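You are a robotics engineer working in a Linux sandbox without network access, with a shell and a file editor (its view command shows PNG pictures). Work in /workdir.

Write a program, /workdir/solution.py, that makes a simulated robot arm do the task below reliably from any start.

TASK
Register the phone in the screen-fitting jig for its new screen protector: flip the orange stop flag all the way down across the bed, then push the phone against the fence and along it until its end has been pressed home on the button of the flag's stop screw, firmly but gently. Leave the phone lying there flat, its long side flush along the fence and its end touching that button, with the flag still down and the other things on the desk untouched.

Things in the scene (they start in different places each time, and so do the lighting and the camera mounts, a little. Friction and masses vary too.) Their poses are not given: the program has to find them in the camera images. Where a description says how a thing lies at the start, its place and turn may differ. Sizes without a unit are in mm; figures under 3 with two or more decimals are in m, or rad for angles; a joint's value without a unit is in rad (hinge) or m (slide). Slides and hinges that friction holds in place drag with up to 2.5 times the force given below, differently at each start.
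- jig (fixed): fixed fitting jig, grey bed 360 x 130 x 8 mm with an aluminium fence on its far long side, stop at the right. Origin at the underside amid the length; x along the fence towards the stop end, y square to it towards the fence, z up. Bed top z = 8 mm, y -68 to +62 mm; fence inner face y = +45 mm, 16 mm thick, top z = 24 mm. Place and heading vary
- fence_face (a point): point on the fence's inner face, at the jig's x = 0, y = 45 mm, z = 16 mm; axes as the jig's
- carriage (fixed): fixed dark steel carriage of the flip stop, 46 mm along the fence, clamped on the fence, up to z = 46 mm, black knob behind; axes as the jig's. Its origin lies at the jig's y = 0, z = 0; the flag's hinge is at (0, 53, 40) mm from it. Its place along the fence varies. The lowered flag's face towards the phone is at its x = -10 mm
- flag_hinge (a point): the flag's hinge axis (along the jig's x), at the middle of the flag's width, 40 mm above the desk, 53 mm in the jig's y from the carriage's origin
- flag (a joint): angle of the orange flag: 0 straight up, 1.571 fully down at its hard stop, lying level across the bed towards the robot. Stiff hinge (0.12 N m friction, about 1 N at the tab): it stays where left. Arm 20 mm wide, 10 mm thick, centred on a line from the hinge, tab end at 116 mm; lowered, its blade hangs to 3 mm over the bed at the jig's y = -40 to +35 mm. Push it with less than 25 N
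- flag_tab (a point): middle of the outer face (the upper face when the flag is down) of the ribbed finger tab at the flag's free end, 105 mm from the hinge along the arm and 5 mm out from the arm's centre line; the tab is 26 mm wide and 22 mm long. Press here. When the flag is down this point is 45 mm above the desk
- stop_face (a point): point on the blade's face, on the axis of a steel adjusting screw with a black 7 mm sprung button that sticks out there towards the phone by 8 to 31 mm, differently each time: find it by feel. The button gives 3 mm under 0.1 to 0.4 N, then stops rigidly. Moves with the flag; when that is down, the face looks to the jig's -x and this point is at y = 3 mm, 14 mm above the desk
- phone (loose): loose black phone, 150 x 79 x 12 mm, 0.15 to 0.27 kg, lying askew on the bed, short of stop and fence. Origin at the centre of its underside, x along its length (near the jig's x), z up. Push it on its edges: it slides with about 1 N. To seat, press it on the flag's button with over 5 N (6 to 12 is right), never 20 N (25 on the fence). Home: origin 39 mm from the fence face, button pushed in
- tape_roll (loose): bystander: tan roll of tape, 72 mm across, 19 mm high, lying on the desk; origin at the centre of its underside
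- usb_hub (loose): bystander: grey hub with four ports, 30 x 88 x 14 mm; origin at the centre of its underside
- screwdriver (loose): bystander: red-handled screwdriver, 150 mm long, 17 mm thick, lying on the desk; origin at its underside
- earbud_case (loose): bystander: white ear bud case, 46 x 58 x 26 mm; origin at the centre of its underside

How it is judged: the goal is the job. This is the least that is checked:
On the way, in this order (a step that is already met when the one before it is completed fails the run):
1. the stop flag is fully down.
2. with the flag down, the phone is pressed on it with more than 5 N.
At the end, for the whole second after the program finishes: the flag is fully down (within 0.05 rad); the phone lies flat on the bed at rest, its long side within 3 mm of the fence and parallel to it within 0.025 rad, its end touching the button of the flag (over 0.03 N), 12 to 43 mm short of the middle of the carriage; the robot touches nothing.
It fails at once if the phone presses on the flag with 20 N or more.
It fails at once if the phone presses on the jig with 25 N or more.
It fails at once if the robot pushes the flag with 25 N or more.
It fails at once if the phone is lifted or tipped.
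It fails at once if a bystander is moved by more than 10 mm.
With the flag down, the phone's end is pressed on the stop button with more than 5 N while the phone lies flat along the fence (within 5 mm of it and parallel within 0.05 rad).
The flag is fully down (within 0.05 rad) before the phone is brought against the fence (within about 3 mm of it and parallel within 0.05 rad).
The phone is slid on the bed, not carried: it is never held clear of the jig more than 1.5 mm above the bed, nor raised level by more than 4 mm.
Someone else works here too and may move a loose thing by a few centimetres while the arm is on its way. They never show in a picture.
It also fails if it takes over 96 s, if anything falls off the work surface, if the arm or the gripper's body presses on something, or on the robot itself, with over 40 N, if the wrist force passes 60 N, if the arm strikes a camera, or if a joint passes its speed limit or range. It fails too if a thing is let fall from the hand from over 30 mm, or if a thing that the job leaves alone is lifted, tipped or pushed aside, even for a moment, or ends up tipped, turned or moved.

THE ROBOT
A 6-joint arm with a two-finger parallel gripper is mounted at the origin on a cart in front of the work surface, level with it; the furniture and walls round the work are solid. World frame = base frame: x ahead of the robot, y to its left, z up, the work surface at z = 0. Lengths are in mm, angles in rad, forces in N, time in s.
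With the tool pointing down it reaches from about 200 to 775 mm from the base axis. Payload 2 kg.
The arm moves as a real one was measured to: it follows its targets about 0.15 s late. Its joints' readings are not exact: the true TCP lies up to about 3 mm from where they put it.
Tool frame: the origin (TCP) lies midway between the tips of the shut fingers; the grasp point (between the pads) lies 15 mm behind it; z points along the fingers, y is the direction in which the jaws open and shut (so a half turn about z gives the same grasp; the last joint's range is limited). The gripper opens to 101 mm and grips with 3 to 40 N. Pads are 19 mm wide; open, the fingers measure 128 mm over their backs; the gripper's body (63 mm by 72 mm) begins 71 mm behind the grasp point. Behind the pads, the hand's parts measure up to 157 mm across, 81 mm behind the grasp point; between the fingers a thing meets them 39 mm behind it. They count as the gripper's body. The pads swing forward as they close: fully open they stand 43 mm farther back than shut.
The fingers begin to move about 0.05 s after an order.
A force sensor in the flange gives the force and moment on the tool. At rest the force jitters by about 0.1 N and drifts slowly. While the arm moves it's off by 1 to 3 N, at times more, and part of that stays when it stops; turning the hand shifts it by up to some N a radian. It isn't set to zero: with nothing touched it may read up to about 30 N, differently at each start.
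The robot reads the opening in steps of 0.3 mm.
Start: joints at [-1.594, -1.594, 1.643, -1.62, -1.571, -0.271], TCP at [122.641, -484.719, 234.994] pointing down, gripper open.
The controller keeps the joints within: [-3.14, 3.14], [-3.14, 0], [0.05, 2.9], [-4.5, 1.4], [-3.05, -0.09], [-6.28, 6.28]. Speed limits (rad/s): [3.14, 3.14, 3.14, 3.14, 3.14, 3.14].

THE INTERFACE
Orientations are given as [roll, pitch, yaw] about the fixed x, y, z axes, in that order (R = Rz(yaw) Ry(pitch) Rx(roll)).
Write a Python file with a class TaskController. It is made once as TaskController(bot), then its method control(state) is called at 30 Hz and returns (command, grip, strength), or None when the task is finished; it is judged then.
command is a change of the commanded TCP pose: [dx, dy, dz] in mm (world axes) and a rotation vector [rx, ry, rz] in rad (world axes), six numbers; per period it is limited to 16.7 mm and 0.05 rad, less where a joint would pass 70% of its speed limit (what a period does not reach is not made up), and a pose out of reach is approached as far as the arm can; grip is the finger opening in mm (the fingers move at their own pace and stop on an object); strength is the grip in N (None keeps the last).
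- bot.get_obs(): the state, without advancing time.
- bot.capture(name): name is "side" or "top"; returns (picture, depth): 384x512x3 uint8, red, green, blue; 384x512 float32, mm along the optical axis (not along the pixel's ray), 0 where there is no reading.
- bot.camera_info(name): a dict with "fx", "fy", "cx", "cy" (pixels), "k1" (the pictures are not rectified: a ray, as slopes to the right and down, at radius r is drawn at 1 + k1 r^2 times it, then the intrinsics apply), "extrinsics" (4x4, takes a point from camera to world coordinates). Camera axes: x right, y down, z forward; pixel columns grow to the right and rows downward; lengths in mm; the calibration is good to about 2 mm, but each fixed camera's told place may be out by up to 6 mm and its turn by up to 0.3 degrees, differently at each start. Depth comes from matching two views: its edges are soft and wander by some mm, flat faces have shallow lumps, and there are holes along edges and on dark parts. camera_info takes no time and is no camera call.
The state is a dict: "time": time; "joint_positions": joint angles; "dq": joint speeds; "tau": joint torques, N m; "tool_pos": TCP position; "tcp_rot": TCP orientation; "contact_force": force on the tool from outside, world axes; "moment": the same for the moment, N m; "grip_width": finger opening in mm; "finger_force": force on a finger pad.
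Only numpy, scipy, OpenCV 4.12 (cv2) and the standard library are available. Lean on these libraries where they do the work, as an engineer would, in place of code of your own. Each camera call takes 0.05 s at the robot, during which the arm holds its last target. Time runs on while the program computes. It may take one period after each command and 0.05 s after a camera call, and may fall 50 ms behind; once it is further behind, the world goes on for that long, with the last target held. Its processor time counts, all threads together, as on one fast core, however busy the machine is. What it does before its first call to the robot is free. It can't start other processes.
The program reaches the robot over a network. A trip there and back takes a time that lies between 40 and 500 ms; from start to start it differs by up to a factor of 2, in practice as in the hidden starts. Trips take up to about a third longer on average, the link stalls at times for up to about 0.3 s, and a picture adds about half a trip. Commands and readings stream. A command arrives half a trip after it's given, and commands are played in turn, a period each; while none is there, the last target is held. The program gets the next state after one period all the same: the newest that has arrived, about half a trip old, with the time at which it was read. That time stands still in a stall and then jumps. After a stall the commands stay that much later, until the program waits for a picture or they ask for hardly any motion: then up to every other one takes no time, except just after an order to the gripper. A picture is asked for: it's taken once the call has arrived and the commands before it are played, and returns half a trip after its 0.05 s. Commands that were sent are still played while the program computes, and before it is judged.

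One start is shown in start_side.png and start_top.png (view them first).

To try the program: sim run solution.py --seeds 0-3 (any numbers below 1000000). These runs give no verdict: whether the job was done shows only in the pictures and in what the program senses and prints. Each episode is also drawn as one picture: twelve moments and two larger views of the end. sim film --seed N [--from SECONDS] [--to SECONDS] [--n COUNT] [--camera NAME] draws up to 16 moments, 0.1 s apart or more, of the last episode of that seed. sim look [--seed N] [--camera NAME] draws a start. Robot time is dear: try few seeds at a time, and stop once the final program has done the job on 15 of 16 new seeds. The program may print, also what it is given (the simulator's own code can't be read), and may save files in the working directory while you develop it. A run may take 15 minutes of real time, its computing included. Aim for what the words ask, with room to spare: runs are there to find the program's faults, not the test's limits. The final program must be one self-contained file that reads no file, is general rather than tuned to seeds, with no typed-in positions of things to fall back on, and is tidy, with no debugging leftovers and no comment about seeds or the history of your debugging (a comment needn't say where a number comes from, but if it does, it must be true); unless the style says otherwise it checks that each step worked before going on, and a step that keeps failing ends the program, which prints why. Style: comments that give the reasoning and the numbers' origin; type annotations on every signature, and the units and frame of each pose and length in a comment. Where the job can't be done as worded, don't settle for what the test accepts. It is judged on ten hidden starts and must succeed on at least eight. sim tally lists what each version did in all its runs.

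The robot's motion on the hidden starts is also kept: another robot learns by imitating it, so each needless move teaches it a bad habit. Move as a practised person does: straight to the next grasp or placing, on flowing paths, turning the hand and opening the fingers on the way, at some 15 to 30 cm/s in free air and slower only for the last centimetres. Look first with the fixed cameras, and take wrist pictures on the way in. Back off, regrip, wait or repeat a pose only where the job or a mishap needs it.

View /workdir/start_side.png

View /workdir/start_top.png

```bash
cd /workdir; ls -la; sim --help; sim run --help; sim look --help; sim film --help; nproc; python3 -V
```

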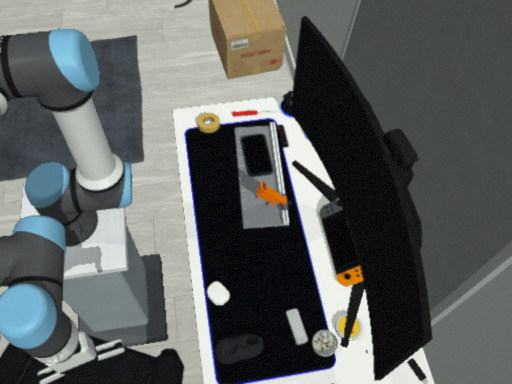

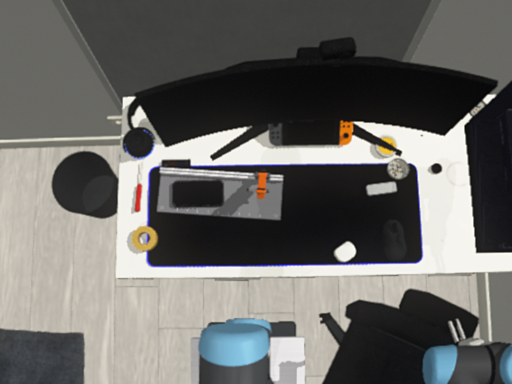

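```text
total 564
drwxr-xr-x  3 agent agent   4096 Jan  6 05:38 .
drwxr-xr-x 23 root  root    4096 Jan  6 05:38 ..
drwxr-xr-x  2 agent agent   4096 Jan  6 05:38 pics
-rw-r--r--  1 agent agent 332563 Jan  1  1970 start_side.png
-rw-r--r--  1 agent agent 228641 Jan  1  1970 start_top.png
usage: sim [-h] {run,look,film,tally} ...

positional arguments:
  {run,look,film,tally}

options:
  -h, --help            show this help message and exit
usage: sim run [-h] [--seeds SEEDS] [--film] program

positional arguments:
  program

options:
  -h, --help     show this help message and exit
  --seeds SEEDS
  --film
usage: sim look [-h] [--seed SEED] [--camera CAMERA]

options:
  -h, --help       show this help message and exit
  --seed SEED
  --camera CAMERA
usage: sim film [-h] [--seed SEED] [--from START] [--to STOP] [--n N]
                [--camera CAMERA]

options:
  -h, --help       show this help message and exit
  --seed SEED
  --from START
  --to STOP
  --n N
  --camera CAMERA
4
Python 3.13.15
```

```bash
cd /workdir; mkdir -p data; cat > cap.py <<'E'
import numpy as np, pickle, time, os
class TaskController:
    def __init__(s,bot):
        s.bot=bot
    def control(s,st):
        d={'st':st}
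        for n in ('top','side'):
            d[n]=[s.bot.capture(n) for _ in range(2)]
            d[n+'i']=s.bot.camera_info(n)
            print(s.bot.get_obs()['time'])
        k=len(os.listdir('/workdir/data'))
        pickle.dump(d,open('/workdir/data/c_%d_%d.pkl'%(time.time()*1000,os.getpid()),'wb'))
        print(st,d['topi'],d['sidei'])
        return None
E
sim run cap.py --seeds 0-5; ls data pics
```

```text
seed 0: ran (2.43 s)
  peaks (forces smoothed over 0.04 s; joint_speed as a share of its limit): {'wrist_N': 0.03, 'joint_speed': 0.0}
  printed:
    0.4917
    1.0583
    {'time': 0.0, 'joint_positions': array([-1.594332, -1.593912,  1.64346 , -1.620288, -1.5708  , -0.27138 ]), 'dq': array([ 0.00180238, -0.00064145, -0.00165639, -0.00177519, -0.00218747,
           -0.00029955]), 'tau': array([ 4.56733525e-03, -2.13646302e+01, -2.25305014e+01, -2.41732768e+00,
           -3.79256084e-03,  2.39474349e-03]), 'tool_pos': array([ 122.62612161, -484.69690564,  234.96895707]), 'tcp_rot': array([-3.14158109e+00,  5.52499843e-05, -1.32295200e+00]), 'contact_force': array([  4.99616714,   9.53935335, -15.97437966]), 'moment': array([ 0.33372188, -0.01824395,  0.09459253]), 'finger_force': 0.0, 'grip_width': 100.76400000000001} {'fx': 519.1311196184676, 'fy': 519.1311196184676, 'cx': 255.22457153829967, 'cy': 205.59030414952517, 'k1': -0.15912236192490956, 'extrinsics': array([[ 2.57655603e-03, -9.81405051e-01,  1.91930942e-01,
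             2.55287186e+02],
           [-9.99993959e-01, -2.97644031e-03, -1.79519304e-03,
            -1.80260868e+01],
           [ 2.33308251e-03, -1.91925157e-01, -9.81406792e-01,
             1.45745334e+03],
           [ 0.00000000e+00,  0.00000000e+00,  0.00000000e+00,
             1.00000000e+00]])} {'fx': 494.72638707249575, 'fy': 494.72638707249575, 'cx': 249.32000868034, 'cy': 189.9160060220175, 'k1': -0.06360142850602134, 'extrinsics': array([[ 9.80704519e-01, -1.73441441e-01,  9.02037295e-02,
             3.80377833e+02],
           [-1.94978741e-01, -8.34227230e-01,  5.15798623e-01,
            -7.21543246e+02],
           [-1.42104491e-02, -5.23433850e-01, -8.51947808e-01,
             1.22136061e+03],
           [ 0.00000000e+00,  0.00000000e+00,  0.00000000e+00,
             1.00000000e+00]])}
seed 1: ran (2.29 s)
  peaks (forces smoothed over 0.04 s; joint_speed as a share of its limit): {'wrist_N': 0.03, 'joint_speed': 0.0}
  printed:
    0.4333
    0.925
    {'time': 0.0, 'joint_positions': array([-1.594296, -1.593888,  1.643412, -1.620324, -1.570788, -0.271284]), 'dq': array([ 0.00022195,  0.00047264, -0.00131931, -0.00091913,  0.00221039,
            0.0016946 ]), 'tau': array([ 5.84839387e-03, -2.13723768e+01, -2.25275776e+01, -2.41645038e+00,
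            2.73542879e-03,  5.53298675e-03]), 'tool_pos': array([ 122.64685074, -484.72324945,  234.98458864]), 'tcp_rot': array([-3.14158562e+00, -5.77018764e-06, -1.32301200e+00]), 'contact_force': array([ 1.40308502, -9.13926162, -4.12042715]), 'moment': array([ 0.03369914, -0.00261521,  0.03322256]), 'finger_force': 0.0, 'grip_width': 100.76400000000001} {'fx': 519.1311196184676, 'fy': 519.1311196184676, 'cx': 255.22457153829967, 'cy': 205.59030414952517, 'k1': -0.15912236192490956, 'extrinsics': array([[-1.90487985e-02, -9.85453076e-01,  1.68876817e-01,
             2.55063416e+02],
           [-9.99813989e-01,  1.82645288e-02, -6.19634543e-03,
            -2.87166814e+01],
           [ 3.02175217e-03, -1.68963437e-01, -9.85617688e-01,
             1.45296959e+03],
           [ 0.00000000e+00,  0.00000000e+00,  0.00000000e+00,
             1.00000000e+00]])} {'fx': 494.72638707249575, 'fy': 494.72638707249575, 'cx': 249.32000868034, 'cy': 189.9160060220175, 'k1': -0.06360142850602134, 'extrinsics': array([[ 9.86460309e-01, -1.44884433e-01,  7.68411323e-02,
             3.97960137e+02],
           [-1.63884808e-01, -8.53294440e-01,  4.95005423e-01,
            -7.16551643e+02],
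           [-6.15046913e-03, -5.00896297e-01, -8.65485454e-01,
             1.24456317e+03],
           [ 0.00000000e+00,  0.00000000e+00,  0.00000000e+00,
             1.00000000e+00]])}
seed 2: ran (2.81 s)
  peaks (forces smoothed over 0.04 s; joint_speed as a share of its limit): {'wrist_N': 0.03, 'joint_speed': 0.0}
  printed:
    0.6417
    1.4
    {'time': 0.0, 'joint_positions': array([-1.594248, -1.593888,  1.643424, -1.620288, -1.570824, -0.27126 ]), 'dq': array([-6.30527526e-05, -9.54267959e-04,  2.08565196e-03,  5.82702427e-07,
            1.10298711e-03, -1.98003918e-03]), 'tau': array([ 4.58855732e-03, -2.13775841e+01, -2.25307323e+01, -2.41744545e+00,
           -3.25652532e-03, -4.22361197e-03]), 'tool_pos': array([ 122.65849556, -484.70084393,  234.97509086]), 'tcp_rot': array([ 3.14157787e+00,  5.01208564e-05, -1.32298800e+00]), 'contact_force': array([ -0.37411625,  -3.44553273, -13.7207879 ]), 'moment': array([ 0.05917981, -0.20904965,  0.0524153 ]), 'finger_force': 0.0, 'grip_width': 100.76400000000001} {'fx': 519.1311196184676, 'fy': 519.1311196184676, 'cx': 255.22457153829967, 'cy': 205.59030414952517, 'k1': -0.15912236192490956, 'extrinsics': array([[-2.89664381e-02, -9.81837511e-01,  1.87499462e-01,
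             2.41335339e+02],
           [-9.99546277e-01,  3.00008804e-02,  2.68104436e-03,
            -3.62412469e+01],
           [-8.25749884e-03, -1.87336729e-01, -9.82261047e-01,
             1.48183856e+03],
           [ 0.00000000e+00,  0.00000000e+00,  0.00000000e+00,
             1.00000000e+00]])} {'fx': 494.72638707249575, 'fy': 494.72638707249575, 'cx': 249.32000868034, 'cy': 189.9160060220175, 'k1': -0.06360142850602134, 'extrinsics': array([[ 9.83818296e-01, -1.55232000e-01,  8.94683567e-02,
             4.03039209e+02],
           [-1.78998684e-01, -8.29795806e-01,  5.28581490e-01,
            -7.21604295e+02],
           [-7.81229494e-03, -5.36042859e-01, -8.44154620e-01,
             1.23965024e+03],
           [ 0.00000000e+00,  0.00000000e+00,  0.00000000e+00,
             1.00000000e+00]])}
seed 3: ran (2.4 s)
  peaks (forces smoothed over 0.04 s; joint_speed as a share of its limit): {'wrist_N': 0.03, 'joint_speed': 0.0}
  printed:
    0.475
    1.025
    {'time': 0.0, 'joint_positions': array([-1.594284, -1.593888,  1.6434  , -1.6203  , -1.57074 , -0.271296]), 'dq': array([-0.00043943,  0.00121166,  0.00088242,  0.00045552, -0.00073332,
           -0.00144334]), 'tau': array([-3.55807658e-04, -2.13863329e+01, -2.25320632e+01, -2.41081784e+00,
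           -4.68848344e-04, -8.15419801e-04]), 'tool_pos': array([ 122.66875937, -484.71838552,  234.98808741]), 'tcp_rot': array([-3.14153616e+00, -7.07223170e-06, -1.32298800e+00]), 'contact_force': array([4.51634486, 0.02061662, 0.49750844]), 'moment': array([-0.01217777, -0.05631186,  0.04402477]), 'finger_force': 0.0, 'grip_width': 100.76400000000001} {'fx': 519.1311196184676, 'fy': 519.1311196184676, 'cx': 255.22457153829967, 'cy': 205.59030414952517, 'k1': -0.15912236192490956, 'extrinsics': array([[-1.23168920e-02, -9.84399229e-01,  1.75517672e-01,
             2.56585649e+02],
           [-9.99913062e-01,  1.29519452e-02,  2.47304802e-03,
            -3.66673684e+01],
           [-4.70776183e-03, -1.75471952e-01, -9.84473174e-01,
             1.47675546e+03],
           [ 0.00000000e+00,  0.00000000e+00,  0.00000000e+00,
             1.00000000e+00]])} {'fx': 494.72638707249575, 'fy': 494.72638707249575, 'cx': 249.32000868034, 'cy': 189.9160060220175, 'k1': -0.06360142850602134, 'extrinsics': array([[ 9.86122620e-01, -1.31948760e-01,  1.00755665e-01,
             3.79991821e+02],
           [-1.65210914e-01, -8.39732615e-01,  5.17256696e-01,
            -7.24061024e+02],
           [ 1.63564381e-02, -5.26724464e-01, -8.49878701e-01,
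             1.23634675e+03],
           [ 0.00000000e+00,  0.00000000e+00,  0.00000000e+00,
             1.00000000e+00]])}
seed 4: ran (2.78 s)
  peaks (forces smoothed over 0.04 s; joint_speed as a share of its limit): {'wrist_N': 0.03, 'joint_speed': 0.0}
  printed:
    0.65
    1.3833
    {'time': 0.0, 'joint_positions': array([-1.594284, -1.593888,  1.643424, -1.620264, -1.570788, -0.271308]), 'dq': array([ 4.09749001e-04,  6.10956740e-04, -1.77541770e-05, -1.84415465e-03,
           -1.33667093e-03,  2.44096885e-04]), 'tau': array([ 3.55831415e-03, -2.13821676e+01, -2.25320896e+01, -2.41510277e+00,
           -8.53965974e-03, -3.20095956e-03]), 'tool_pos': array([ 122.65323681, -484.69753943,  234.97269119]), 'tcp_rot': array([-3.14156632e+00,  6.35959689e-05, -1.32297600e+00]), 'contact_force': array([-11.2841405 ,  -0.97905695,  -3.39300725]), 'moment': array([-0.05266092,  0.31075876,  0.10242664]), 'finger_force': 0.0, 'grip_width': 100.76400000000001} {'fx': 519.1311196184676, 'fy': 519.1311196184676, 'cx': 255.22457153829967, 'cy': 205.59030414952517, 'k1': -0.15912236192490956, 'extrinsics': array([[-3.24598330e-02, -9.80574395e-01,  1.93443056e-01,
             2.57253490e+02],
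           [-9.99469760e-01,  3.13500476e-02, -8.79621963e-03,
            -3.05099556e+01],
           [ 2.56089873e-03, -1.93626009e-01, -9.81072072e-01,
             1.44956733e+03],
           [ 0.00000000e+00,  0.00000000e+00,  0.00000000e+00,
             1.00000000e+00]])} {'fx': 494.72638707249575, 'fy': 494.72638707249575, 'cx': 249.32000868034, 'cy': 189.9160060220175, 'k1': -0.06360142850602134, 'extrinsics': array([[ 9.84795718e-01, -1.43652712e-01,  9.76795420e-02,
             3.86977265e+02],
           [-1.73423574e-01, -8.45627967e-01,  5.04814427e-01,
            -7.15281245e+02],
           [ 1.00825909e-02, -5.14079021e-01, -8.57683567e-01,
             1.24512526e+03],
           [ 0.00000000e+00,  0.00000000e+00,  0.00000000e+00,
             1.00000000e+00]])}
seed 5: ran (2.41 s)
  peaks (forces smoothed over 0.04 s; joint_speed as a share of its limit): {'wrist_N': 0.03, 'joint_speed': 0.0}
  printed:
    0.475
    1.0333
    {'time': 0.0, 'joint_positions': array([-1.594284, -1.593924,  1.643412, -1.620348, -1.570776, -0.271344]), 'dq': array([ 0.00128055,  0.00248177, -0.00048191, -0.00286384,  0.00042254,
           -0.00033548]), 'tau': array([ 4.14264914e-03, -2.13929948e+01, -2.25380067e+01, -2.41237996e+00,
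           -1.01251973e-02,  2.78204759e-03]), 'tool_pos': array([ 122.65654116, -484.72728219,  235.00433054]), 'tcp_rot': array([-3.14159014e+00, -6.67916203e-05, -1.32294000e+00]), 'contact_force': array([  2.15659141, -11.21060878,  -2.20153553]), 'moment': array([-0.77096425, -0.07949173, -0.36154242]), 'finger_force': 0.0, 'grip_width': 100.76400000000001} {'fx': 519.1311196184676, 'fy': 519.1311196184676, 'cx': 255.22457153829967, 'cy': 205.59030414952517, 'k1': -0.15912236192490956, 'extrinsics': array([[-3.72337065e-02, -9.79368731e-01,  1.98621599e-01,
             2.31672613e+02],
           [-9.99301059e-01,  3.71516504e-02, -4.14112895e-03,
            -3.03254270e+01],
           [-3.32342801e-03, -1.98636964e-01, -9.80067503e-01,
             1.47957553e+03],
           [ 0.00000000e+00,  0.00000000e+00,  0.00000000e+00,
             1.00000000e+00]])} {'fx': 494.72638707249575, 'fy': 494.72638707249575, 'cx': 249.32000868034, 'cy': 189.9160060220175, 'k1': -0.06360142850602134, 'extrinsics': array([[ 9.89493118e-01, -1.27398268e-01,  6.83597172e-02,
             4.08915967e+02],
           [-1.44191871e-01, -8.34941756e-01,  5.31112952e-01,
            -7.26745638e+02],
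           [-1.05864876e-02, -5.35389526e-01, -8.44538916e-01,
             1.23044340e+03],
           [ 0.00000000e+00,  0.00000000e+00,  0.00000000e+00,
             1.00000000e+00]])}
6 run
data:
c_1799214050108_861.pkl
c_1799214050351_868.pkl
c_1799214050455_862.pkl
c_1799214050668_864.pkl
c_1799214057002_908.pkl
c_1799214057142_905.pkl

pics:
```

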